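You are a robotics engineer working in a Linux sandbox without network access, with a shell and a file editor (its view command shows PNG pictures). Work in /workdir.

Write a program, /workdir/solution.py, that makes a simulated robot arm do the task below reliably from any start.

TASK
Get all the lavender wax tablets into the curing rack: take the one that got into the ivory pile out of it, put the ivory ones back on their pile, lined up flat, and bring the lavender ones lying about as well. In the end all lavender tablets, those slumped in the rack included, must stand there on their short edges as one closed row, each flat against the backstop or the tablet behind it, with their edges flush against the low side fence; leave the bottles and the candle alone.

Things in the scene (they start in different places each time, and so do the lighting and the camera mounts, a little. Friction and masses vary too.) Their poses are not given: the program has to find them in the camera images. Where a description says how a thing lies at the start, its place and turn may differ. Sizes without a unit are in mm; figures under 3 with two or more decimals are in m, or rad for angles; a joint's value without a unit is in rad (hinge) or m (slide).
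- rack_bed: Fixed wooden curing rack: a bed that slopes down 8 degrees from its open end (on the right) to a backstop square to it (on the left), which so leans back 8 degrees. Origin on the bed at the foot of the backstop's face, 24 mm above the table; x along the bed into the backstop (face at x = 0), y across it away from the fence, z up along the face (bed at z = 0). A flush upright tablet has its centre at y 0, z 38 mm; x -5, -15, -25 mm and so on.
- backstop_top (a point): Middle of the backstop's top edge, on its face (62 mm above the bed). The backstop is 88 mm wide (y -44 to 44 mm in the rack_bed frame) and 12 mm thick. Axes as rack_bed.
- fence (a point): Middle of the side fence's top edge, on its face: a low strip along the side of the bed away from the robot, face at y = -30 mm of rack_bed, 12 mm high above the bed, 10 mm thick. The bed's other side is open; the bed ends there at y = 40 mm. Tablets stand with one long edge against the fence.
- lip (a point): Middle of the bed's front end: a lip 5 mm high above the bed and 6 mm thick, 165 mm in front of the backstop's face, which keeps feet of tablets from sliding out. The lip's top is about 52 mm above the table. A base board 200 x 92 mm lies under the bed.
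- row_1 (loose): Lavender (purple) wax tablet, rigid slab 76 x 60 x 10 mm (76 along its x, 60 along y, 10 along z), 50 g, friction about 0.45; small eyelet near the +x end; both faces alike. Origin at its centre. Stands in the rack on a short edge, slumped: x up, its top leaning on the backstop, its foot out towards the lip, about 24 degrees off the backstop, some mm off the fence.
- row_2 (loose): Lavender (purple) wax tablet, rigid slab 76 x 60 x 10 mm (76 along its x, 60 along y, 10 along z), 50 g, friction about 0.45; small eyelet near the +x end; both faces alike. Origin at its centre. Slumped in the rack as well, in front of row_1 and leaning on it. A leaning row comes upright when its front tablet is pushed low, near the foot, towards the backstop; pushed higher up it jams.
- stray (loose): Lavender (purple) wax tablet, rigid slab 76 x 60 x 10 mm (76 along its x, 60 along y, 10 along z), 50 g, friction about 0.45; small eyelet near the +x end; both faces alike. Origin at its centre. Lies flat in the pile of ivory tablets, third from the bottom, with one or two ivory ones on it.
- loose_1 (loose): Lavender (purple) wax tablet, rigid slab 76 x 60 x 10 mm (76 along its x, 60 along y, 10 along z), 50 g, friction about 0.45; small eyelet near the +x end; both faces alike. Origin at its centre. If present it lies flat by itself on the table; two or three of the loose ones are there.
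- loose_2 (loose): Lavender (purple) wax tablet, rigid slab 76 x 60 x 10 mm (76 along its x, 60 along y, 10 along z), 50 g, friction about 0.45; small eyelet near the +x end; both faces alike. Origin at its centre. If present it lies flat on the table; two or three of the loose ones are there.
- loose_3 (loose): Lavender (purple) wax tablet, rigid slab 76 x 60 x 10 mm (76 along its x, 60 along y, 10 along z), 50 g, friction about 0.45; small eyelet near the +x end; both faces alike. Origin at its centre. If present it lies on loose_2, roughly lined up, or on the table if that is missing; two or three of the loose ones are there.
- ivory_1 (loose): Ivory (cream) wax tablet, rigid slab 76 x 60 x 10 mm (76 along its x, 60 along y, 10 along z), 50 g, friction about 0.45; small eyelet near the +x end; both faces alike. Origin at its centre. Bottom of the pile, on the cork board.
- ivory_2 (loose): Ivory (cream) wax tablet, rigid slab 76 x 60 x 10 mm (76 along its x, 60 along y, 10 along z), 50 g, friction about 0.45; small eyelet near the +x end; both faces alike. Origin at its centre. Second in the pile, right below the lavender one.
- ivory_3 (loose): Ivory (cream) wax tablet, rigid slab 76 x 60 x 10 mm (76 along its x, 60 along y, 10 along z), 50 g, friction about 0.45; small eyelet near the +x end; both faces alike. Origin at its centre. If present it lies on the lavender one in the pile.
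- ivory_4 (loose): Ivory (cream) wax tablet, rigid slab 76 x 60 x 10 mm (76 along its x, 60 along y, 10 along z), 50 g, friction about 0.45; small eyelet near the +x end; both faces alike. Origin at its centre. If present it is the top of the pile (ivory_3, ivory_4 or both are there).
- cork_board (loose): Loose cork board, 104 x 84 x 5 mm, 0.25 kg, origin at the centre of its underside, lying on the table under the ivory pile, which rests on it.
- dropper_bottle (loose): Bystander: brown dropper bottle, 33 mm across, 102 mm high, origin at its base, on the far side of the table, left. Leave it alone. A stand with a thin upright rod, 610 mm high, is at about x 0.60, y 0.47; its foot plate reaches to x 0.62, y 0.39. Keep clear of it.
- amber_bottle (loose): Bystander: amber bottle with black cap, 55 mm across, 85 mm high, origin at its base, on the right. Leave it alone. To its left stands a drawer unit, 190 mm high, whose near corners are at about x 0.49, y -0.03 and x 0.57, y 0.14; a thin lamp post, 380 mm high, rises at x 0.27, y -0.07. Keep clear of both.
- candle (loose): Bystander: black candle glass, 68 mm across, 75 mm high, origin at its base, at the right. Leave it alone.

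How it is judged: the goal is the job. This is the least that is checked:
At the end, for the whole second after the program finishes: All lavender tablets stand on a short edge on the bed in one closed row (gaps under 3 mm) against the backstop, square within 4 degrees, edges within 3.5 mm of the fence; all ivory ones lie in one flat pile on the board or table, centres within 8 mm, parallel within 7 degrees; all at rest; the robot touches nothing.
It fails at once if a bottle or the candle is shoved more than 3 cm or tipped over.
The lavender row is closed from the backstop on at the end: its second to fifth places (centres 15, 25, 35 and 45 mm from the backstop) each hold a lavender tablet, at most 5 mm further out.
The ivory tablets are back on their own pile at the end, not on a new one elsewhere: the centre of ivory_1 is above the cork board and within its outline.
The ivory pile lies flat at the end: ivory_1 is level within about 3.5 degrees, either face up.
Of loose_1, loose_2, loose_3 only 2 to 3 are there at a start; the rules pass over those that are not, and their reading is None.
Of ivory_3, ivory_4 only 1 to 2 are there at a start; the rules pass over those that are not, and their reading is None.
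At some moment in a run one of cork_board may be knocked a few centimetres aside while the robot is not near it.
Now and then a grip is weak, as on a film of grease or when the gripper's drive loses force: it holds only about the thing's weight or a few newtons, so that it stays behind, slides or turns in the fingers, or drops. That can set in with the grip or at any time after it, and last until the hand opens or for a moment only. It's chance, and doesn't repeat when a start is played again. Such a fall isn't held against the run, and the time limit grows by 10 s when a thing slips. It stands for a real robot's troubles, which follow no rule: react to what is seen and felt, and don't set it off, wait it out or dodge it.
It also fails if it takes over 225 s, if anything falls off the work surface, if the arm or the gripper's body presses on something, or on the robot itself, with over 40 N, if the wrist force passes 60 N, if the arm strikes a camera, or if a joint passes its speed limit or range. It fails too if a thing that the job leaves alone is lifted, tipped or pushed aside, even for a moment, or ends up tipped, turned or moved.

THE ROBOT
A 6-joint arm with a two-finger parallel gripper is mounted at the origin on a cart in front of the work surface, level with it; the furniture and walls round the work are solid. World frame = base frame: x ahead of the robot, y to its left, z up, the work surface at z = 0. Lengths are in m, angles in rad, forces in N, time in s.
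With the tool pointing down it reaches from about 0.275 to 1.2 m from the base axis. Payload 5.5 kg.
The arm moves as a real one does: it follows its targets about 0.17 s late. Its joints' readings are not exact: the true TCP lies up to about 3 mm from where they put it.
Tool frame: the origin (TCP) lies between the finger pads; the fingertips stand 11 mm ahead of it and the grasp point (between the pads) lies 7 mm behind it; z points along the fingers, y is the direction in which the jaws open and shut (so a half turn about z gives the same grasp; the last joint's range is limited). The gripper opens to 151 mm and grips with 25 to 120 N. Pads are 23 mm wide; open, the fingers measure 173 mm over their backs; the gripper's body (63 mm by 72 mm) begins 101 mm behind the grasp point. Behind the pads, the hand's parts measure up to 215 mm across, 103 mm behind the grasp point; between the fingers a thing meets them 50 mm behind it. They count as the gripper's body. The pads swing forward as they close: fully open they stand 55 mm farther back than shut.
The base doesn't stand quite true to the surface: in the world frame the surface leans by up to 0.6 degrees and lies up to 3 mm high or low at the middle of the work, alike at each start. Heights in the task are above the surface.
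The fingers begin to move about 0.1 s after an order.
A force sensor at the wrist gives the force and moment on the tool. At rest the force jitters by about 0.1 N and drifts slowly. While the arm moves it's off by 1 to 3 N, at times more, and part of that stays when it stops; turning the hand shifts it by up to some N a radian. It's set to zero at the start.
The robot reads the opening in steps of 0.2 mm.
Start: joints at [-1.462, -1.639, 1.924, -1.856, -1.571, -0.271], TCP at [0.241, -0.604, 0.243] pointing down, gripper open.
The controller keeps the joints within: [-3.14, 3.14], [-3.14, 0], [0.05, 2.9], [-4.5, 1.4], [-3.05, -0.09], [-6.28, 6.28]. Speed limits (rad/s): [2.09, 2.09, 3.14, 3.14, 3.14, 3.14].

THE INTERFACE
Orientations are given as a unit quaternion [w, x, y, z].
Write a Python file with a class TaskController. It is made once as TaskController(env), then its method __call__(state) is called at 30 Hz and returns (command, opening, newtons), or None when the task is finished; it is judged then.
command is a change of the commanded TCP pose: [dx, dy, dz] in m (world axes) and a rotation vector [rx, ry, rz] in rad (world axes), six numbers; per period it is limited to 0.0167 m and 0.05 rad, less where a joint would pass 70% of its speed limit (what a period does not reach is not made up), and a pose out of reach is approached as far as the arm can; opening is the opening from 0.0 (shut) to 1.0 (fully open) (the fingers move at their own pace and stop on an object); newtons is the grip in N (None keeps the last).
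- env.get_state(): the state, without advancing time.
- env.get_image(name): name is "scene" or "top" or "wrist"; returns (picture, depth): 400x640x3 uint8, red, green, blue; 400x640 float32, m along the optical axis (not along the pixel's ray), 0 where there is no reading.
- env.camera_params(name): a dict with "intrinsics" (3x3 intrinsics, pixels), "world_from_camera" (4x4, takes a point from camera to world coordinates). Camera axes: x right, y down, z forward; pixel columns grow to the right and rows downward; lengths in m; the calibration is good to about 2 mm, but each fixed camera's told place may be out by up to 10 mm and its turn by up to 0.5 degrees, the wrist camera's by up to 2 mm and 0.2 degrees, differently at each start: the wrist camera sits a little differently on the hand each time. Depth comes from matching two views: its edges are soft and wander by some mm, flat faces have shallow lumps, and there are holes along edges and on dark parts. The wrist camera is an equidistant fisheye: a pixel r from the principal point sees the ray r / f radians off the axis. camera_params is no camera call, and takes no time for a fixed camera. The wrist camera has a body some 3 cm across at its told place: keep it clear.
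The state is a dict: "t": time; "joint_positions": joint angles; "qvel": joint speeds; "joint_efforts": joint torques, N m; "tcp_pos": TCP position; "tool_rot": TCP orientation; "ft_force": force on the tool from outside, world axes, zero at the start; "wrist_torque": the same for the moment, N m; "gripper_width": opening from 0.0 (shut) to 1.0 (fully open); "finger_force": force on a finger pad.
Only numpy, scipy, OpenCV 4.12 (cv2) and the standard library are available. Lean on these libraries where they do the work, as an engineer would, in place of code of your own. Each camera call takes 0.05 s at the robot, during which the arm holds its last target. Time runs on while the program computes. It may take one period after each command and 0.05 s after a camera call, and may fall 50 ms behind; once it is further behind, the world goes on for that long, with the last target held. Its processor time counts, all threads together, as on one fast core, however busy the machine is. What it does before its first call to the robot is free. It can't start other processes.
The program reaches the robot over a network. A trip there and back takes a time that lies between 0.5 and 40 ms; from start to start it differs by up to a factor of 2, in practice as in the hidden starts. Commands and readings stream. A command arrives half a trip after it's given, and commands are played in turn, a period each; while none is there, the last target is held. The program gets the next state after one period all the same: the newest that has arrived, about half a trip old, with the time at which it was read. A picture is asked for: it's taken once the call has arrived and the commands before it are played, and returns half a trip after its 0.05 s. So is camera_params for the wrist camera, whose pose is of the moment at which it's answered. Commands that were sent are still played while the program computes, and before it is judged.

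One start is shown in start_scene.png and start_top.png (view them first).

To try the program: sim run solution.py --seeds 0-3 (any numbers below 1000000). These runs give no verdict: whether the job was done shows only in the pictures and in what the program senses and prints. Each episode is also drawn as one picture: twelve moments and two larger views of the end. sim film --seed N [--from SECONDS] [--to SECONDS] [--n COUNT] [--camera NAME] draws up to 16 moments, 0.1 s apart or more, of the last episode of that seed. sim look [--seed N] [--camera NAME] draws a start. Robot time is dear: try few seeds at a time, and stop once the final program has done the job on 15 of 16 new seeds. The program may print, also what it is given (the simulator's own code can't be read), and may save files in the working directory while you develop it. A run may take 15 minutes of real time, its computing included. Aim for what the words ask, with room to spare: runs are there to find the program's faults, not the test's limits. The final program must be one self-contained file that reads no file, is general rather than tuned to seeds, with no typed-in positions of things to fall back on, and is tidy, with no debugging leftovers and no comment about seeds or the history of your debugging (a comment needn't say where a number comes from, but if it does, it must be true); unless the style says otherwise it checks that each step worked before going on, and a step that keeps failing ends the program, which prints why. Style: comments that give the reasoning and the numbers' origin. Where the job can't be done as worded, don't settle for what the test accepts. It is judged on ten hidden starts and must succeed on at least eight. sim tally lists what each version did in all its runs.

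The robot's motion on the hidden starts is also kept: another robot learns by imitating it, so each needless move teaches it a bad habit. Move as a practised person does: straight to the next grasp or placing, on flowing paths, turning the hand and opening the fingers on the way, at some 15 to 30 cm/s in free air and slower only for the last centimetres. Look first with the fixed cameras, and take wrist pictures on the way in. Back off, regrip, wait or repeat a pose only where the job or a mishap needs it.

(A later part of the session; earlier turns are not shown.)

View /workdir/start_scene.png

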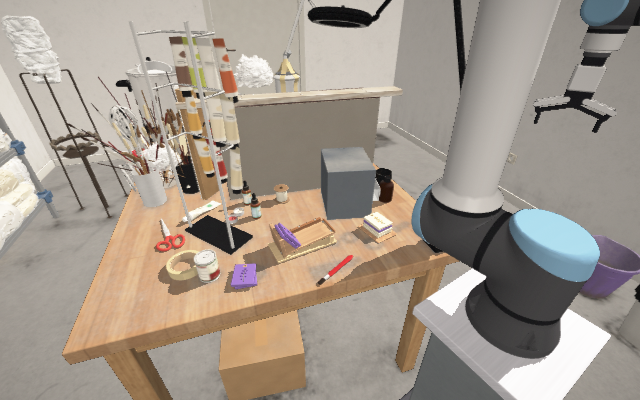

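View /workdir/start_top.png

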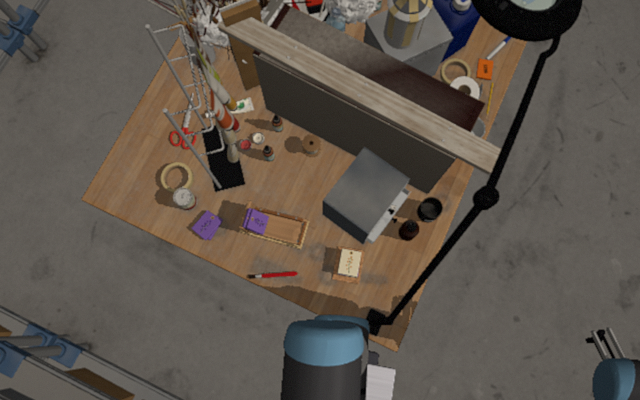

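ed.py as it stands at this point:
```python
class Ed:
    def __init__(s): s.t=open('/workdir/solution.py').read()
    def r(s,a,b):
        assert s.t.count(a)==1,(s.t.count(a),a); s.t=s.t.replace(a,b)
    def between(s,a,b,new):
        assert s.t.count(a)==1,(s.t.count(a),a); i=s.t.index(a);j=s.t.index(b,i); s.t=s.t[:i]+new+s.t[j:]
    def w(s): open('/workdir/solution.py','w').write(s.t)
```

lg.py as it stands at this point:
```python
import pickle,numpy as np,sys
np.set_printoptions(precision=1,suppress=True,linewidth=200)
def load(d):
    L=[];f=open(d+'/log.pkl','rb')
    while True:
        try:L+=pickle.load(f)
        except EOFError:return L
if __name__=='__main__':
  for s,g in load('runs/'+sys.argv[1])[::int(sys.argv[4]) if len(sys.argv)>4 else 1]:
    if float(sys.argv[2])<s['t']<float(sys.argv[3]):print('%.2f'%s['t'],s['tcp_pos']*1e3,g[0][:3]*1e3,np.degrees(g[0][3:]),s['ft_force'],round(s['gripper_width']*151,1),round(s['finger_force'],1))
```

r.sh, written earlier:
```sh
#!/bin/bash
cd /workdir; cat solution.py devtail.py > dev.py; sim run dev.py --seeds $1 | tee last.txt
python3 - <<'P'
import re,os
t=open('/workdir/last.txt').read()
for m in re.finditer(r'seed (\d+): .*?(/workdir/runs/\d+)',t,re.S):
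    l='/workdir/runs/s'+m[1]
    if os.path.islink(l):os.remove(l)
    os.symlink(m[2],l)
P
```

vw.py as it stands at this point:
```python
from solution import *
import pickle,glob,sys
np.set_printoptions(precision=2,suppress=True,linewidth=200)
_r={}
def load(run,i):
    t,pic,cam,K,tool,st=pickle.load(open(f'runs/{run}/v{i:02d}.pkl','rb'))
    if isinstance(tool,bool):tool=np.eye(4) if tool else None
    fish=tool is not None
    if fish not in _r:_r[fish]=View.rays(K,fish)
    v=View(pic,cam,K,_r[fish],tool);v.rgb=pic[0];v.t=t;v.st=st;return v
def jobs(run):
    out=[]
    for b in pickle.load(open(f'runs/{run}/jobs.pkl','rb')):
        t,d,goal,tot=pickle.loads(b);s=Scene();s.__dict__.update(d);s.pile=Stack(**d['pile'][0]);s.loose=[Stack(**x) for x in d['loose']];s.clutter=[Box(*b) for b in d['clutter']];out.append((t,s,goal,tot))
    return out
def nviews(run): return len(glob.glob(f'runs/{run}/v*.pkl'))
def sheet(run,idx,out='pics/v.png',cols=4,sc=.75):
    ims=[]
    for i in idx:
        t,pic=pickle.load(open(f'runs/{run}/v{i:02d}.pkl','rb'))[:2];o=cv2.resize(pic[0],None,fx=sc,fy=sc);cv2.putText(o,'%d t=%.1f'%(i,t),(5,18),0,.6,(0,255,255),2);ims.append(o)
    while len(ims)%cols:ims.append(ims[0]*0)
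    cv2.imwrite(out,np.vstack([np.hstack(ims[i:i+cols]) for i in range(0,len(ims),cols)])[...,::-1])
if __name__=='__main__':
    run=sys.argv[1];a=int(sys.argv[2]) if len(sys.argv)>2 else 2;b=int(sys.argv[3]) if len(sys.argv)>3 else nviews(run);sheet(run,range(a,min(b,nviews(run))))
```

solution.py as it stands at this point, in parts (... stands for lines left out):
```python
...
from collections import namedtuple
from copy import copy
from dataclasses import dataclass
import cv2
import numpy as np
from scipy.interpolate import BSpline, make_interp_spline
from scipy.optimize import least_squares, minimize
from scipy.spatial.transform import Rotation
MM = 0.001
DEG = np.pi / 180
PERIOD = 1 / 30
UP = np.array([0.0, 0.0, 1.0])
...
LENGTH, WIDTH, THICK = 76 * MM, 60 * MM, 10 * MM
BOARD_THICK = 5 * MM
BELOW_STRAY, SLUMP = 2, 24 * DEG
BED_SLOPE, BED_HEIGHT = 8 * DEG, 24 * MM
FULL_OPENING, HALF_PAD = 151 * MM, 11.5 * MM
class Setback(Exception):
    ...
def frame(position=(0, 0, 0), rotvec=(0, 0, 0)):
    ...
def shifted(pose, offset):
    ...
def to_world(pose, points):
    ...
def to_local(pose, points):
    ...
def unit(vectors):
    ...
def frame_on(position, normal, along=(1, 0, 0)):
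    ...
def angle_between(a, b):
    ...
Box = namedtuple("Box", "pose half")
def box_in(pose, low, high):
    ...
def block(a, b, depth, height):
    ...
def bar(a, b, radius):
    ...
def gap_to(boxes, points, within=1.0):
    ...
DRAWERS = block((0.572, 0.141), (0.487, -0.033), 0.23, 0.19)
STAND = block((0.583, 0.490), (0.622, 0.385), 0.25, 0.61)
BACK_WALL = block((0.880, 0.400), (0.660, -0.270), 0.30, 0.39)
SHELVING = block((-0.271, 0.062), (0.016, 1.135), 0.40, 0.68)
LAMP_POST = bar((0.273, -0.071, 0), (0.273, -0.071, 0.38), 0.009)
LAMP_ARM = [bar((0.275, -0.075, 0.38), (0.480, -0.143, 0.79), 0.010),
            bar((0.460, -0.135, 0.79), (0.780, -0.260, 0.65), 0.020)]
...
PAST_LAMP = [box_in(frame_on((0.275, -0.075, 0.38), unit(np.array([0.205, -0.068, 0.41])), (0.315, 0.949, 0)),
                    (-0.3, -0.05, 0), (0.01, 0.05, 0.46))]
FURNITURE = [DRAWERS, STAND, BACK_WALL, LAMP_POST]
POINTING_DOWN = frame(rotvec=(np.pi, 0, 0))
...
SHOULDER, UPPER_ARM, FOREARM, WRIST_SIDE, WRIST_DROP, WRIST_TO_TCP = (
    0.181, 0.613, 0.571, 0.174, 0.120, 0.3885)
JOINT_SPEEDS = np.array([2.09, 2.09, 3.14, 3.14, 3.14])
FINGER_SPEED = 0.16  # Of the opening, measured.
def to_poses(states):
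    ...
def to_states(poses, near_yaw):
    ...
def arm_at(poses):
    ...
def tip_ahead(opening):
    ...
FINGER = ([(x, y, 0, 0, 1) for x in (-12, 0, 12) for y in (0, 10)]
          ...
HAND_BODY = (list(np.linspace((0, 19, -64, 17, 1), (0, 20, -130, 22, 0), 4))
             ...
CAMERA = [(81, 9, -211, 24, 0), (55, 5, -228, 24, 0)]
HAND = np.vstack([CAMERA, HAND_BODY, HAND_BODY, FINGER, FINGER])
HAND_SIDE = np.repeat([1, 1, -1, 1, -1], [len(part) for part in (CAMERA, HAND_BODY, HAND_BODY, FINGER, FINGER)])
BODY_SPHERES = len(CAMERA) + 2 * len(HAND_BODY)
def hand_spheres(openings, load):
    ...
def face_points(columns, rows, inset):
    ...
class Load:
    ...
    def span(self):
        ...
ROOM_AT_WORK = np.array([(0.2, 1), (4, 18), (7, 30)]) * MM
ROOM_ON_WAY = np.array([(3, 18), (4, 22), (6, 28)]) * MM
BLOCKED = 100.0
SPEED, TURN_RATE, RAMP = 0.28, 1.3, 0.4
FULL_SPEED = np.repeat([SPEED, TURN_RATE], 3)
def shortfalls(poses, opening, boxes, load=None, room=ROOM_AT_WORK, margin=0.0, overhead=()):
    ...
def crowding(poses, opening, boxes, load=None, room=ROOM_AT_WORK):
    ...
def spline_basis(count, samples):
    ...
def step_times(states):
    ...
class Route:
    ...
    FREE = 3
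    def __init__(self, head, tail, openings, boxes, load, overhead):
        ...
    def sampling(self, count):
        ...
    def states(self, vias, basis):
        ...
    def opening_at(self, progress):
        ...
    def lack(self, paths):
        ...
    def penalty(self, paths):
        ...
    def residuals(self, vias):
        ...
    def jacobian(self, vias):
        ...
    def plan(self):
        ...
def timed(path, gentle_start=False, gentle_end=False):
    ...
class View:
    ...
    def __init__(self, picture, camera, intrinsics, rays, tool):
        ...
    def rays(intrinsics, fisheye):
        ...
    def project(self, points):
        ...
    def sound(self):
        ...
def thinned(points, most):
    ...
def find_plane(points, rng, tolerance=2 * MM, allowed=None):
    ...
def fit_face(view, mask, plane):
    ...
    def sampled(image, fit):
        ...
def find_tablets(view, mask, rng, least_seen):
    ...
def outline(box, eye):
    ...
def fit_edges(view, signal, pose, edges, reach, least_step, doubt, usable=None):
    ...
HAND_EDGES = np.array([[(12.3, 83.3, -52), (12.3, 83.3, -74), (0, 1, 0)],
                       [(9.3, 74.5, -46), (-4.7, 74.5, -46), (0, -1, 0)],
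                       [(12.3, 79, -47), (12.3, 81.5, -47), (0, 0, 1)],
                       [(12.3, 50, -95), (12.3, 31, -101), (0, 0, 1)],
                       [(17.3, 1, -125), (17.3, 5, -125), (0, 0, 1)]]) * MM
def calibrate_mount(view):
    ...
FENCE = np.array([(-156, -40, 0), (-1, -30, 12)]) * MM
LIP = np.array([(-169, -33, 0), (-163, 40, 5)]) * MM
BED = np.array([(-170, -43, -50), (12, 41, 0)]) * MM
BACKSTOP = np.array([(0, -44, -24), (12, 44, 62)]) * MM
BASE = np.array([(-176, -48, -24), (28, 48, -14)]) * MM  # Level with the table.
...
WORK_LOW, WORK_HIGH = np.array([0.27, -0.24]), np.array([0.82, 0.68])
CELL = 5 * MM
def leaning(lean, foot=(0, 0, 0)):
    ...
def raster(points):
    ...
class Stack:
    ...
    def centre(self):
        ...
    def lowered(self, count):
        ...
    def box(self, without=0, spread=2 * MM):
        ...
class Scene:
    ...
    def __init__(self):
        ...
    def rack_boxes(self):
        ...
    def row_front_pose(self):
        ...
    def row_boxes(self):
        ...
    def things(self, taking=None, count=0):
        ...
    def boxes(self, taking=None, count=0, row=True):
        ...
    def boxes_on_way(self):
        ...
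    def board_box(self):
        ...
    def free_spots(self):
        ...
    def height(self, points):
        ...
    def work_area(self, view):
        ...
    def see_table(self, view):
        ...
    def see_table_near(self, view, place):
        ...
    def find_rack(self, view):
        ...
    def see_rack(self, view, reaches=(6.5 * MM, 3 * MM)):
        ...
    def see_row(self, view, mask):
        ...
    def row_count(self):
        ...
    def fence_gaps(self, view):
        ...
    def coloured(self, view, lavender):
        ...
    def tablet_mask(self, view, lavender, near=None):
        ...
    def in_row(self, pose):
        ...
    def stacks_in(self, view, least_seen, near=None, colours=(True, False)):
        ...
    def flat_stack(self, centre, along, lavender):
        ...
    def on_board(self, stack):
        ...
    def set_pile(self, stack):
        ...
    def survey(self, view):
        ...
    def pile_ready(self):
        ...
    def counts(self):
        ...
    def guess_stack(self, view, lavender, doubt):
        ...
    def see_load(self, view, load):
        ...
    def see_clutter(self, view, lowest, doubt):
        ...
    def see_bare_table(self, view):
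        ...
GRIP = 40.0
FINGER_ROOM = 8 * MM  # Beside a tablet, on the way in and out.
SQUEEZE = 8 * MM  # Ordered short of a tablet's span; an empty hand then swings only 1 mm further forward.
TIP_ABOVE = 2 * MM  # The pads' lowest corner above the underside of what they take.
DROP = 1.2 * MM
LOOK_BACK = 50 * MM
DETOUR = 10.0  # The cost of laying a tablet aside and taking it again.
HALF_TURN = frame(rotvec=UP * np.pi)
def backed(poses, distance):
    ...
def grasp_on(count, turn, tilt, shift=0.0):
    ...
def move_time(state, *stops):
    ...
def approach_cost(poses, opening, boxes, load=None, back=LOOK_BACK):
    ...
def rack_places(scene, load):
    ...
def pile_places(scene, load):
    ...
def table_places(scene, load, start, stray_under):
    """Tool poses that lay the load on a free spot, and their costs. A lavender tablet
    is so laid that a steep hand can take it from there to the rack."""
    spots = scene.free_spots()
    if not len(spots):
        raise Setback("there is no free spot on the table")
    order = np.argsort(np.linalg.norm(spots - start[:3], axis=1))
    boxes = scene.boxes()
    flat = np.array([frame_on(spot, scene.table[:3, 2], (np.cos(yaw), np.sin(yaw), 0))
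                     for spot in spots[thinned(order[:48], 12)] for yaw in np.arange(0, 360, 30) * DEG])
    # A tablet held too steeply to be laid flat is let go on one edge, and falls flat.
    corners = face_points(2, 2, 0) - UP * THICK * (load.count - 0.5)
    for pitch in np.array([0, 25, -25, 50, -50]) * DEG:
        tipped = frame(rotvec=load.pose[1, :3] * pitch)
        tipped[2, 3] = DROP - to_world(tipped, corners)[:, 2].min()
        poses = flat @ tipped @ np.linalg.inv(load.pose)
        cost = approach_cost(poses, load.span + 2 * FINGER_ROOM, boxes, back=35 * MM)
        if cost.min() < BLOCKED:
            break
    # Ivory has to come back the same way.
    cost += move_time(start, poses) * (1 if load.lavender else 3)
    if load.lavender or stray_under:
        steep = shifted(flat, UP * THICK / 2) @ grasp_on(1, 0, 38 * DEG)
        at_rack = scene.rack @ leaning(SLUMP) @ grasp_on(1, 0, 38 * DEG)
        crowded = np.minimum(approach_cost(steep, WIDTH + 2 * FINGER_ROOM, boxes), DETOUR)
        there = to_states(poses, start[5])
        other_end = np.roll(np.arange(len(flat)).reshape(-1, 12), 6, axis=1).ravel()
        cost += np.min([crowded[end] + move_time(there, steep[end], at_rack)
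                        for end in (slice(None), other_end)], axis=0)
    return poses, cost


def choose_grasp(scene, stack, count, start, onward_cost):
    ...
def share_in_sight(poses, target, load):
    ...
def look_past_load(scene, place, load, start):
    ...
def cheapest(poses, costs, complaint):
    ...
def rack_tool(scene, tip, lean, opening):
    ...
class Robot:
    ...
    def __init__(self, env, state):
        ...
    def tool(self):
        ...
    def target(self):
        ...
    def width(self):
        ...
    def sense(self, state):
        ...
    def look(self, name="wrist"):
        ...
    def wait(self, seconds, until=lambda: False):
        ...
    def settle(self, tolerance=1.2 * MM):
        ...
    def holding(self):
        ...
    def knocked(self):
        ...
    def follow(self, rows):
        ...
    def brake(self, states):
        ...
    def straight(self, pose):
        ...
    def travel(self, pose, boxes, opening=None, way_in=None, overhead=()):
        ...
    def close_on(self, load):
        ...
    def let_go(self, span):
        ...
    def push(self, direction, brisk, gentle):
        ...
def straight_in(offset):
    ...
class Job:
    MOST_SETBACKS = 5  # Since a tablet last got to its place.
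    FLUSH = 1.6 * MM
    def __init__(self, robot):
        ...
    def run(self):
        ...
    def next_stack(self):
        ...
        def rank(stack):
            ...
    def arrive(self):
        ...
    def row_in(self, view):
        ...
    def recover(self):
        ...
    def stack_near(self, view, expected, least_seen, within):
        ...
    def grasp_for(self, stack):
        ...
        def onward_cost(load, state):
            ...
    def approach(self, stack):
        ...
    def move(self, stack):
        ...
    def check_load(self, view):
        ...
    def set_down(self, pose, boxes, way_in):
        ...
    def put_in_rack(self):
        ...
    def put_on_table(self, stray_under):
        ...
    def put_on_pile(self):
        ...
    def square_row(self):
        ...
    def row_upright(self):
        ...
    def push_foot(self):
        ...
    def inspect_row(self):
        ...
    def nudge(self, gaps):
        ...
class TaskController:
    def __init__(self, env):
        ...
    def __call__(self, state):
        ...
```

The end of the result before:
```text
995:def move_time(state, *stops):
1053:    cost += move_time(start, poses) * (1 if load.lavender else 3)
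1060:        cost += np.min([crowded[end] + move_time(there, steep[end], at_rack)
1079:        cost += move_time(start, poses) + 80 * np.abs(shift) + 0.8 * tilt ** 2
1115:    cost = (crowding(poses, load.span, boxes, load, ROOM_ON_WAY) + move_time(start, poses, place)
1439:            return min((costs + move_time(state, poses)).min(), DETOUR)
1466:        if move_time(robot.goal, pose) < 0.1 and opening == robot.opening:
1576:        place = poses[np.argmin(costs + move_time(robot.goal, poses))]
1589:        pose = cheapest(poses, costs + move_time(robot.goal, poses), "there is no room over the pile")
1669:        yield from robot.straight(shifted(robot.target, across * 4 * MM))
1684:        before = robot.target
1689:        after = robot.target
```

```bash
cd /workdir && cat > droptail.py <<'E'

# ======== emulated drops (stress test only)
_TC2=TaskController
class TaskController(_TC2):
    when=None;held=False;n=0;g=None
    def __call__(self,state):
        r=_TC2.__call__(self,state)
        if r is None: return r
        if self.g is None: self.g=np.random.default_rng(int(self.dir.split('/')[-1])+_SALT)
        L=self.robot.load
        if L is not None and not self.held and self.n<2 and self.g.random()<.45: self.when=state['t']+self.g.uniform(.3,2.8);self.span=L.span
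        self.held=L is not None
        if self.when and state['t']>self.when:
            if state['t']>self.when+.2 or L is None:
                self.n+=L is not None;self.when=None
            else:
                if not getattr(self,'said',0)==self.when: print('DROP %.1f'%state['t'],np.round(state['tcp_pos']*1e3));self.said=self.when
                r=(r[0],(self.span+.002)/FULL_OPENING,r[2])
        return r
E
sed -i 's#cat solution.py devtail.py > dev.py;#cat solution.py devtail.py > dev.py; if [ -n "$2" ]; then echo "_SALT=$2" >> dev.py; cat droptail.py >> dev.py; fi;#' r.sh; ./r.sh 7-10 1
```

```text
seed 7: ran (25.77 s, 0.34 s of it while the program computed)
  peaks (forces smoothed over 0.04 s; joint_speed as a share of its limit): {'wrist_N': 8.16, 'joint_speed': 0.38}
  printed:
    /workdir/runs/139743
    DROP 11.0 [495. 440.  85.]
    Setback at 12 s: the load slipped out of the fingers.
    Traceback (most recent call last):
      File "/workdir/dev.py", line 1736, in __call__
        try: r=_TC.__call__(self,state)
               ~~~~~~~~~~~~^^^^^^^^^^^^
      File "/workdir/dev.py", line 1686, in __call__
        next(self.steps)
        ~~~~^^^^^^^^^^^^
      File "/workdir/dev.py", line 1323, in run
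        yield from self.move(stack)
      File "/workdir/dev.py", line 1485, in move
        yield from self.put_in_rack()
      File "/workdir/dev.py", line 1528, in put_in_rack
        yield from self.put_on_table(False)
      File "/workdir/dev.py", line 1543, in put_on_table
        pose = cheapest(*table_places(scene, planned, robot.goal, stray_under), no_room)
                         ~~~~~~~~~~~~^^^^^^^^^^^^^^^^^^^^^^^^^^^^^^^^^^^^^^^^^
      File "/workdir/dev.py", line 1060, in table_places
        cost += np.min([crowded[end] + move_time(there, steep[end], at_rack)
                                       ~~~~~~~~~^^^^^^^^^^^^^^^^^^^^^^^^^^^^
      File "/workdir/dev.py", line 999, in move_time
        before, state = state, to_states(poses, state[..., 5])
                               ~~~~~~~~~^^^^^^^^^^^^^^^^^^^^^^
      File "/workdir/dev.py", line 171, in to_states
        return np.concatenate([poses[..., :3, 3], tilt[..., :2], yaw[..., None]], axis=-1)
               ~~~~~~~~~~~~~~^^^^^^^^^^^^^^^^^^^^^^^^^^^^^^^^^^^^^^^^^^^^^^^^^^^^^^^^^^^^^
    ValueError: all the input arrays must have same number of dimensions, but the array at index 0 has 1 dimension(s) and the array at index 2 has 2 dimension(s)
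seed 8: ran (33.91 s, 0.41 s of it while the program computed)
  peaks (forces smoothed over 0.04 s; joint_speed as a share of its limit): {'wrist_N': 10.03, 'joint_speed': 0.37}
  printed:
    /workdir/runs/137292
    DROP 11.7 [542. 279.  95.]
    Setback at 12 s: the load slipped out of the fingers.
    Traceback (most recent call last):
      File "/workdir/dev.py", line 1736, in __call__
        try: r=_TC.__call__(self,state)
               ~~~~~~~~~~~~^^^^^^^^^^^^
      File "/workdir/dev.py", line 1686, in __call__
        next(self.steps)
        ~~~~^^^^^^^^^^^^
      File "/workdir/dev.py", line 1323, in run
        yield from self.move(stack)
      File "/workdir/dev.py", line 1489, in move
        yield from self.put_on_table(stray_under)
      File "/workdir/dev.py", line 1543, in put_on_table
        pose = cheapest(*table_places(scene, planned, robot.goal, stray_under), no_room)
                         ~~~~~~~~~~~~^^^^^^^^^^^^^^^^^^^^^^^^^^^^^^^^^^^^^^^^^
      File "/workdir/dev.py", line 1060, in table_places
        cost += np.min([crowded[end] + move_time(there, steep[end], at_rack)
                                       ~~~~~~~~~^^^^^^^^^^^^^^^^^^^^^^^^^^^^
      File "/workdir/dev.py", line 999, in move_time
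        before, state = state, to_states(poses, state[..., 5])
                               ~~~~~~~~~^^^^^^^^^^^^^^^^^^^^^^
      File "/workdir/dev.py", line 171, in to_states
        return np.concatenate([poses[..., :3, 3], tilt[..., :2], yaw[..., None]], axis=-1)
               ~~~~~~~~~~~~~~^^^^^^^^^^^^^^^^^^^^^^^^^^^^^^^^^^^^^^^^^^^^^^^^^^^^^^^^^^^^^
    ValueError: all the input arrays must have same number of dimensions, but the array at index 0 has 1 dimension(s) and the array at index 2 has 2 dimension(s)
seed 9: ran (38.87 s, 0.38 s of it while the program computed)
  peaks (forces smoothed over 0.04 s; joint_speed as a share of its limit): {'wrist_N': 38.19, 'joint_speed': 0.42}
  printed:
    /workdir/runs/130648
    DROP 11.8 [453. 316.  79.]
    Setback at 38 s: the hand met something.
    Traceback (most recent call last):
      File "/workdir/dev.py", line 1736, in __call__
        try: r=_TC.__call__(self,state)
               ~~~~~~~~~~~~^^^^^^^^^^^^
      File "/workdir/dev.py", line 1686, in __call__
        next(self.steps)
        ~~~~^^^^^^^^^^^^
      File "/workdir/dev.py", line 1312, in run
        yield from self.recover()
      File "/workdir/dev.py", line 1390, in recover
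        yield from self.put_on_table(False)
      File "/workdir/dev.py", line 1543, in put_on_table
        pose = cheapest(*table_places(scene, planned, robot.goal, stray_under), no_room)
                         ~~~~~~~~~~~~^^^^^^^^^^^^^^^^^^^^^^^^^^^^^^^^^^^^^^^^^
      File "/workdir/dev.py", line 1060, in table_places
        cost += np.min([crowded[end] + move_time(there, steep[end], at_rack)
                                       ~~~~~~~~~^^^^^^^^^^^^^^^^^^^^^^^^^^^^
      File "/workdir/dev.py", line 999, in move_time
        before, state = state, to_states(poses, state[..., 5])
                               ~~~~~~~~~^^^^^^^^^^^^^^^^^^^^^^
      File "/workdir/dev.py", line 171, in to_states
        return np.concatenate([poses[..., :3, 3], tilt[..., :2], yaw[..., None]], axis=-1)
               ~~~~~~~~~~~~~~^^^^^^^^^^^^^^^^^^^^^^^^^^^^^^^^^^^^^^^^^^^^^^^^^^^^^^^^^^^^^
    ValueError: all the input arrays must have same number of dimensions, but the array at index 0 has 1 dimension(s) and the array at index 2 has 2 dimension(s)
seed 10: ran (21.62 s, 0.2 s of it while the program computed)
  peaks (forces smoothed over 0.04 s; joint_speed as a share of its limit): {'wrist_N': 10.4, 'joint_speed': 0.4}
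  printed:
    /workdir/runs/137957
    DROP 10.6 [629. 261.  68.]
    Setback at 11 s: the load slipped out of the fingers.
    DROP 19.7 [546. 294. 104.]
    The load has slid by 35 mm and turned by 25 degrees.
    Traceback (most recent call last):
      File "/workdir/dev.py", line 1736, in __call__
        try: r=_TC.__call__(self,state)
               ~~~~~~~~~~~~^^^^^^^^^^^^
      File "/workdir/dev.py", line 1686, in __call__
        next(self.steps)
        ~~~~^^^^^^^^^^^^
      File "/workdir/dev.py", line 1323, in run
        yield from self.move(stack)
      File "/workdir/dev.py", line 1485, in move
        yield from self.put_in_rack()
      File "/workdir/dev.py", line 1528, in put_in_rack
        yield from self.put_on_table(False)
      File "/workdir/dev.py", line 1543, in put_on_table
        pose = cheapest(*table_places(scene, planned, robot.goal, stray_under), no_room)
                         ~~~~~~~~~~~~^^^^^^^^^^^^^^^^^^^^^^^^^^^^^^^^^^^^^^^^^
      File "/workdir/dev.py", line 1060, in table_places
        cost += np.min([crowded[end] + move_time(there, steep[end], at_rack)
                                       ~~~~~~~~~^^^^^^^^^^^^^^^^^^^^^^^^^^^^
      File "/workdir/dev.py", line 999, in move_time
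        before, state = state, to_states(poses, state[..., 5])
                               ~~~~~~~~~^^^^^^^^^^^^^^^^^^^^^^
      File "/workdir/dev.py", line 171, in to_states
        return np.concatenate([poses[..., :3, 3], tilt[..., :2], yaw[..., None]], axis=-1)
               ~~~~~~~~~~~~~~^^^^^^^^^^^^^^^^^^^^^^^^^^^^^^^^^^^^^^^^^^^^^^^^^^^^^^^^^^^^^
    ValueError: all the input arrays must have same number of dimensions, but the array at index 0 has 1 dimension(s) and the array at index 2 has 2 dimension(s)
seed 7 drawn, picture: /workdir/pics/film_61_7.png
seed 8 drawn, picture: /workdir/pics/film_61_8.png
seed 9 drawn, picture: /workdir/pics/film_61_9.png
seed 10 drawn, picture: /workdir/pics/film_61_10.png
4 run
```

```bash
cd /workdir && python3 - <<'E'
from ed import Ed
e=Ed()
e.r("at_rack = scene.rack @ leaning(SLUMP) @ grasp_on(1, 0, 38 * DEG)","at_rack = np.broadcast_to(scene.rack @ leaning(SLUMP) @ grasp_on(1, 0, 38 * DEG), steep.shape)")
e.w()
E
cat > ev.sh <<'E'
for s in "$@"; do echo == $s; cut -c1-200 runs/s$s/ev.txt | sed 's/np.float64//; s/\[[0-9]*ms\] //' | grep -v "see_rack\|^ " ; done
E
bash ev.sh 7 9; python3 lg.py s9 36.5 38.9 2
```

```bash
cd /workdir && python3 - <<'E'
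from vw import *
ims=[]
for run in ('s7','s8','s9','s10'):
    n=nviews(run);print(run,[(i,round(load(run,i).t,1)) for i in range(n)])
def pick(L,out='pics/v.png',cols=3):
    ims=[]
    for run,i in L:
        v=load(run,i);o=v.rgb.copy();cv2.putText(o,'%s %d t=%.1f'%(run,i,v.t),(5,18),0,.6,(0,255,255),2);ims.append(o)
    while len(ims)%cols:ims.append(ims[0]*0)
    cv2.imwrite(out,np.vstack([np.hstack(ims[i:i+cols]) for i in range(0,len(ims),cols)])[...,::-1])
pick([('s7',4),('s7',5),('s8',4),('s8',5),('s9',4),('s9',5),('s9',nviews('s9')-1),('s10',4),('s10',nviews('s10')-1)])
E
```

View /workdir/pics/v.png

```text
== 7
0.0 plan ([557.6, 205.2, 300.0], [0.0, 0.0, -180.0], 'zmax', 735.6, 'len', 1361.9, 'lack', [0.5, 0.0, 0.0, 0.2])
5.9 see_row (True, 26.5, -53.3, 2)
5.9 survey (([432.8, -33.3, 43.8], 126.2, 0.2, 'I', 5), [([501.9, 460.0, 6.8], 94.7, 0.2, 'L', 2), ([611.0, 322.2, -2.7], 147.6, 0.2, 'L', 1)])
5.9 guess_stack (True, [([501.9, 460.0, 6.8], 94.7, 0.2, 'L', 2), ([611.0, 322.2, -2.7], 147.6, 0.2, 'L', 1)])
5.9 choose_grasp (([-9.2, 0.0, 3.4], 40.0, 1, 0.06), [39.7, 3.2, 94.7])
5.9 plan ([504.1, 433.0, 53.7], [39.7, 3.2, -265.3], 'zmax', 300.0, 'len', 340.8, 'lack', [0.0, 0.0, 0.0, 0.0])
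8.6 stack_near (([501.9, 460.0, 6.8], 94.7, 0.2, 'L', 2), ([499.3, 459.1, 7.8], 95.2, 0.2, 'L', 2))
8.6 choose_grasp (([-9.2, 0.0, 3.4], 40.0, 1, 0.06), [39.6, 3.5, 95.2])
8.6 plan ([498.9, 464.0, 16.3], [39.6, 3.5, -264.8], 'zmax', 53.7, 'len', 49.0, 'lack', [0.0, 0.0, 0.0, 0.0])
9.8 plan ([467.0, 261.4, 98.9], [15.6, -2.5, -98.8], 'zmax', 157.2, 'len', 308.7, 'lack', [0.0, 0.1, 0.0, 0.0])
11.0 DROP 11.0 [495. 440.  85.]
11.6 Setback at 12 s: the load slipped out of the fingers.
11.6 plan ([557.6, 205.2, 300.0], [0.0, 0.0, -180.0], 'zmax', 300.0, 'len', 264.9, 'lack', [0.0, 0.0, 0.0, 0.0])
13.5 see_row (True, 26.5, -53.5, 2)
13.5 survey (([418.3, -29.6, 43.5], 124.1, 0.2, 'I', 5), [([522.7, 421.4, 5.2], 152.1, 10.7, 'L', 1), ([610.2, 321.7, -2.8], 147.1, 0.2, 'L', 1)])
13.5 guess_stack (True, [([522.7, 421.4, 5.2], 152.1, 10.7, 'L', 1), ([610.2, 321.7, -2.8], 147.1, 0.2, 'L', 1), ([497.4, 479.8, -3.5], 28.8, 0.2, 'L', 1)])
13.5 choose_grasp (([-9.2, 0.0, 3.4], 40.0, 1, 0.06), [-9.6, -33.9, -31.6])
13.5 plan ([499.4, 425.4, 54.0], [-9.6, -33.9, -31.6], 'zmax', 300.0, 'len', 339.2, 'lack', [0.0, 0.0, 0.0, 0.0])
16.8 stack_near (([522.7, 421.4, 5.2], 152.1, 10.7, 'L', 1), ([519.6, 422.0, 7.4], 152.2, 11.4, 'L', 1))
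16.8 choose_grasp (([-9.2, 0.0, 3.4], 40.0, 1, 0.06), [-9.0, -33.3, -31.7])
16.8 plan ([524.1, 418.0, 15.2], [-9.0, -33.3, -31.7], 'zmax', 54.0, 'len', 46.6, 'lack', [0.0, 0.0, 0.0, 0.0])
18.0 plan ([466.8, 261.2, 98.6], [15.6, -2.5, -98.8], 'zmax', 153.1, 'len', 283.8, 'lack', [0.2, 0.0, 0.0, 0.0])
20.2 see_load (([-9.2, 0.0, 3.4], 40.0, 1, 0.06), ([-9.5, 0.0, 3.4], 40.0, 1, 0.06))
20.2 plan ([469.5, 271.8, 62.7], [15.6, -2.5, -98.6], 'zmax', 98.6, 'len', 38.2, 'lack', [0.5, 0.0, 0.0, 0.0])
21.5 see_row (True, 28.1, -66.3, 3)
21.5 choose_grasp (([1.0, -0.0, -0.4], -5.0, 1, 0.076), [4.0, -2.8, -122.9])
21.5 plan ([608.2, 319.0, 46.7], [4.0, -2.8, -122.9], 'zmax', 119.3, 'len', 228.2, 'lack', [0.2, 0.0, 0.0, 0.0])
23.3 stack_near (([610.2, 321.7, -2.8], 147.1, 0.2, 'L', 1), ([608.4, 322.2, -1.0], 148.5, 0.2, 'L', 1))
23.3 choose_grasp (([1.0, -0.0, -0.4], -5.0, 1, 0.076), [4.1, -2.7, -121.5])
23.3 plan ([608.9, 323.0, -1.3], [4.1, -2.7, -121.5], 'zmax', 46.7, 'len', 49.1, 'lack', [0.0, 0.3, 0.0, 0.0])
24.5 Traceback (most recent call last):
ValueError: all the input arrays must have same number of dimensions, but the array at index 0 has 1 dimension(s) and the array at index 2 has 2 dimension(s)

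== 9
0.0 plan ([551.5, 263.8, 300.0], [0.0, 0.0, -180.0], 'zmax', 628.1, 'len', 1231.3, 'lack', [0.0, 0.5, 0.3, 0.0])
5.6 see_row (True, 27.3, -55.2, 2)
5.6 survey (([423.3, 63.8, 47.8], 127.7, 0.2, 'I', 5), [([639.6, 282.5, 2.0], 145.5, 0.2, 'L', 1)])
5.6 guess_stack (True, [([639.6, 282.5, 2.0], 145.5, 0.2, 'L', 1), ([455.8, 481.1, 13.3], 56.0, 0.2, 'L', 1)])
5.6 choose_grasp (([-4.5, -0.0, 4.7], 20.0, 1, 0.06), [-16.8, 11.2, -124.0])
5.6 plan ([463.9, 493.3, 66.2], [-16.8, 11.2, -124.0], 'zmax', 300.0, 'len', 340.1, 'lack', [0.0, 0.0, 0.0, 0.0])
7.9 stack_near (([455.8, 481.1, 13.3], 56.0, 0.2, 'L', 1), ([458.4, 488.5, 9.8], 57.3, 0.2, 'L', 2))
7.9 choose_grasp (([-4.5, 0.0, 4.7], 20.0, 1, 0.06), [-17.1, 10.8, -122.7])
7.9 plan ([457.0, 486.3, 15.7], [-17.1, 10.8, -122.7], 'zmax', 66.2, 'len', 52.8, 'lack', [0.0, 0.2, 0.2, 0.0])
9.2 plan ([454.8, 307.4, 99.4], [29.8, 0.3, -89.5], 'zmax', 149.4, 'len', 286.0, 'lack', [0.1, 0.1, 0.0, 0.0])
11.2 see_load (([-4.5, 0.0, 4.7], 20.0, 1, 0.06), ([-5.3, 0.0, 4.9], 20.0, 1, 0.06))
11.2 plan ([455.3, 323.3, 65.2], [29.7, 0.4, -89.2], 'zmax', 99.4, 'len', 38.9, 'lack', [0.4, 0.0, 0.5, 0.0])
11.8 DROP 11.8 [453. 316.  79.]
13.1 see_row (True, 38.3, -80.8, 3)
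13.1 choose_grasp (([-7.0, 0.0, 4.5], 30.0, 1, 0.06), [-17.2, -24.7, -34.5])
13.1 plan ([622.2, 294.7, 52.7], [-17.2, -24.7, -34.5], 'zmax', 96.0, 'len', 209.4, 'lack', [0.1, 0.0, 0.2, 0.0])
15.4 stack_near (([639.6, 282.5, 2.0], 145.5, 0.2, 'L', 1), ([638.4, 282.8, 1.5], 145.8, 0.2, 'L', 1))
15.4 choose_grasp (([-18.0, 0.0, -2.9], 35.0, 1, 0.06), [-19.9, -28.9, -34.1])
15.4 plan ([651.9, 273.6, 9.5], [-19.9, -28.9, -34.1], 'zmax', 52.7, 'len', 58.9, 'lack', [0.0, 0.1, 0.0, 0.0])
16.7 plan ([452.5, 278.8, 96.5], [20.8, 0.3, -89.1], 'zmax', 101.0, 'len', 240.0, 'lack', [0.0, 0.0, 0.0, 0.0])
18.8 see_load (([-18.0, 0.0, -2.9], 35.0, 1, 0.06), ([-19.5, -0.0, -2.8], 35.0, 1, 0.06))
18.8 plan ([455.8, 291.3, 58.5], [20.8, 0.3, -89.2], 'zmax', 96.5, 'len', 40.6, 'lack', [0.3, 0.0, 0.0, 0.0])
20.1 see_row (True, 39.4, -95.0, 4)
20.1 choose_grasp (([-4.5, -0.0, 4.7], 20.0, 1, 0.06), [-17.1, 10.8, -122.7])
20.1 plan ([466.2, 500.9, 52.7], [-17.1, 10.8, -122.7], 'zmax', 126.8, 'len', 286.7, 'lack', [0.2, 0.0, 0.0, 0.0])
22.2 stack_near (([458.4, 488.5, -0.2], 57.3, 0.2, 'L', 1), ([456.3, 487.6, -0.3], 55.9, 0.2, 'L', 1))
22.2 choose_grasp (([-4.5, -0.0, 4.7], 20.0, 1, 0.06), [-16.8, 11.2, -124.2])
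22.2 plan ([454.9, 485.4, 5.7], [-16.8, 11.2, -124.2], 'zmax', 52.7, 'len', 53.3, 'lack', [0.0, 0.4, 0.2, 0.0])
23.6 plan ([452.6, 275.3, 105.0], [26.8, 0.4, -89.2], 'zmax', 152.5, 'len', 322.5, 'lack', [0.2, 0.2, 0.0, 0.0])
25.6 see_load (([-4.5, -0.0, 4.7], 20.0, 1, 0.06), ([-5.2, 0.0, 5.3], 20.0, 1, 0.06))
25.6 plan ([455.7, 291.4, 69.6], [26.8, 0.4, -89.3], 'zmax', 105.0, 'len', 39.4, 'lack', [0.3, 0.0, 0.3, 0.0])
26.9 see_row (True, 41.7, -111.5, 5)
26.9 choose_grasp (([-0.7, 0.0, -8.9], 15.0, 2, 0.076), [-9.4, 11.9, -142.3])
26.9 plan ([431.2, 70.1, 87.7], [-9.4, 11.9, -142.3], 'zmax', 101.3, 'len', 242.5, 'lack', [0.0, 0.0, 0.0, 0.0])
29.0 stack_near (([423.3, 63.8, 47.8], 127.7, 0.2, 'I', 5), ([422.2, 60.8, 47.3], 127.3, 0.2, 'I', 5))
29.0 choose_grasp (([-0.7, 0.0, -8.9], 15.0, 2, 0.076), [-9.3, 12.0, -142.8])
29.0 plan ([419.8, 59.0, 38.9], [-9.3, 12.0, -142.8], 'zmax', 87.7, 'len', 62.5, 'lack', [0.0, 0.4, 0.0, 0.0])
30.5 plan ([582.5, 208.6, 34.6], [-7.7, 13.0, -150.0], 'zmax', 90.5, 'len', 303.6, 'lack', [0.0, 0.0, 0.0, 0.0])
32.4 see_load (([-0.7, 0.0, -8.9], 15.0, 2, 0.076), ([-0.2, 0.0, -8.2], 14.8, 2, 0.076))
32.4 plan ([583.1, 208.9, 4.6], [-7.6, 12.9, -150.0], 'zmax', 34.6, 'len', 30.0, 'lack', [0.4, 0.0, 0.0, 0.0])
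33.5 stack_near (([585.0, 210.1, 12.5], 120.0, 0.2, 'I', 2), ([585.2, 210.4, 11.2], 119.2, 0.2, 'I', 2))
33.5 choose_grasp (([-4.5, 0.0, 4.7], 20.0, 1, 0.06), [15.7, 12.1, 127.2])
33.5 plan ([430.9, 49.4, 80.3], [15.7, 12.1, -232.8], 'zmax', 82.1, 'len', 329.5, 'lack', [0.1, 0.2, 0.0, 0.0])
36.1 stack_near (([422.2, 60.7, 27.3], 127.3, 0.2, 'L', 3), ([421.1, 60.1, 27.2], 129.6, 0.2, 'L', 3))
36.1 choose_grasp (([-4.5, -0.0, 4.7], 20.0, 1, 0.06), [15.2, 12.8, 129.5])
36.1 plan ([419.4, 62.2, 33.2], [15.2, 12.8, -230.5], 'zmax', 80.3, 'len', 55.4, 'lack', [0.0, 0.6, 0.0, 0.0])
37.5 plan ([452.8, 258.2, 107.4], [26.8, 0.4, -89.2], 'zmax', 110.8, 'len', 231.7, 'lack', [0.0, 0.4, 0.0, 0.0])
37.6 Setback at 38 s: the hand met something.
37.6 Traceback (most recent call last):
ValueError: all the input arrays must have same number of dimensions, but the array at index 0 has 1 dimension(s) and the array at index 2 has 2 dimension(s)

36.56 [425.8  52.9  74.4] [420.9  56.6  66.2] [  14.7   11.3 -231.1] [-4.2  0.6  0.1] 76.0 0.0
36.62 [423.5  54.5  71.4] [423.2  56.1  59.9] [  15.    12.2 -230.7] [-4.8  0.7  0.3] 76.0 0.0
36.69 [422.7  55.5  67.4] [424.   56.7  53.1] [  15.2   12.7 -230.5] [-4.5  0.7  0.1] 76.0 0.0
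36.76 [423.2  55.9  62.2] [422.6  58.3  47.1] [  15.2   12.8 -230.5] [-2.8 -0.2  0.3] 76.0 0.0
36.83 [423.4  56.6  56.4] [421.6  59.6  42.6] [  15.2   12.8 -230.5] [-2.7 -0.2  0.3] 76.0 0.0
36.89 [422.8  57.7  50.7] [420.8  60.5  39.3] [  15.2   12.8 -230.5] [-2.7  0.3 -0.6] 76.0 0.0
36.96 [422.   58.9  45.9] [420.2  61.2  36.8] [  15.2   12.8 -230.5] [-3.6 -0.1  0.2] 76.0 0.0
37.02 [421.2  59.8  42. ] [419.8  61.7  35. ] [  15.2   12.8 -230.5] [-3.3  0.5  0.2] 76.0 0.0
37.09 [420.6  60.6  38.9] [419.6  62.   33.8] [  15.2   12.8 -230.5] [-3.7  0.5  0.1] 76.0 0.0
37.16 [420.1  61.3  36.7] [419.4  62.2  33.2] [  15.2   12.8 -230.5] [-4.1  0.2  0.2] 76.0 0.0
37.23 [419.7  61.7  35.1] [419.4  62.2  33.2] [  15.2   12.8 -230.5] [-3.8  0.1 -0.4] 76.0 0.0
37.29 [419.5  61.9  34.1] [419.4  62.2  33.2] [  15.2   12.8 -230.5] [-3.5  0.6  0.1] 76.0 0.0
37.36 [419.4  62.1  33.6] [419.4  62.2  33.2] [  15.2   12.8 -230.5] [-3.5  0.2  0.2] 76.0 0.0
37.42 [419.4  62.1  33.4] [419.4  62.2  33.2] [  15.2   12.8 -230.5] [-3.5  0.3 -0.2] 68.3 0.0
37.49 [419.4  62.1  33.3] [419.4  62.2  33.2] [  15.2   12.8 -230.5] [-7.6 -3.6 33.6] 58.3 35.7
37.56 [419.7  62.   33.6] [419.4  62.2  33.8] [  15.2   12.8 -230.5] [-6.9 -0.1 13.4] 58.0 39.9
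```

```text
s7 [(0, 0.0), (1, 0.0), (2, 5.9), (3, 8.6), (4, 13.5), (5, 16.8), (6, 20.2), (7, 21.5), (8, 23.3)]
s8 [(0, 0.0), (1, 0.0), (2, 5.9), (3, 9.2), (4, 14.7), (5, 17.7), (6, 21.1), (7, 22.4), (8, 24.7), (9, 28.0), (10, 29.3), (11, 31.3)]
s9 [(0, 0.0), (1, 0.0), (2, 5.6), (3, 7.9), (4, 11.2), (5, 13.1), (6, 15.4), (7, 18.8), (8, 20.1), (9, 22.2), (10, 25.6), (11, 26.9), (12, 29.0), (13, 32.4), (14, 33.5), (15, 36.1)]
s10 [(0, 0.0), (1, 0.0), (2, 6.0), (3, 8.2), (4, 13.2), (5, 16.5), (6, 20.2)]
```

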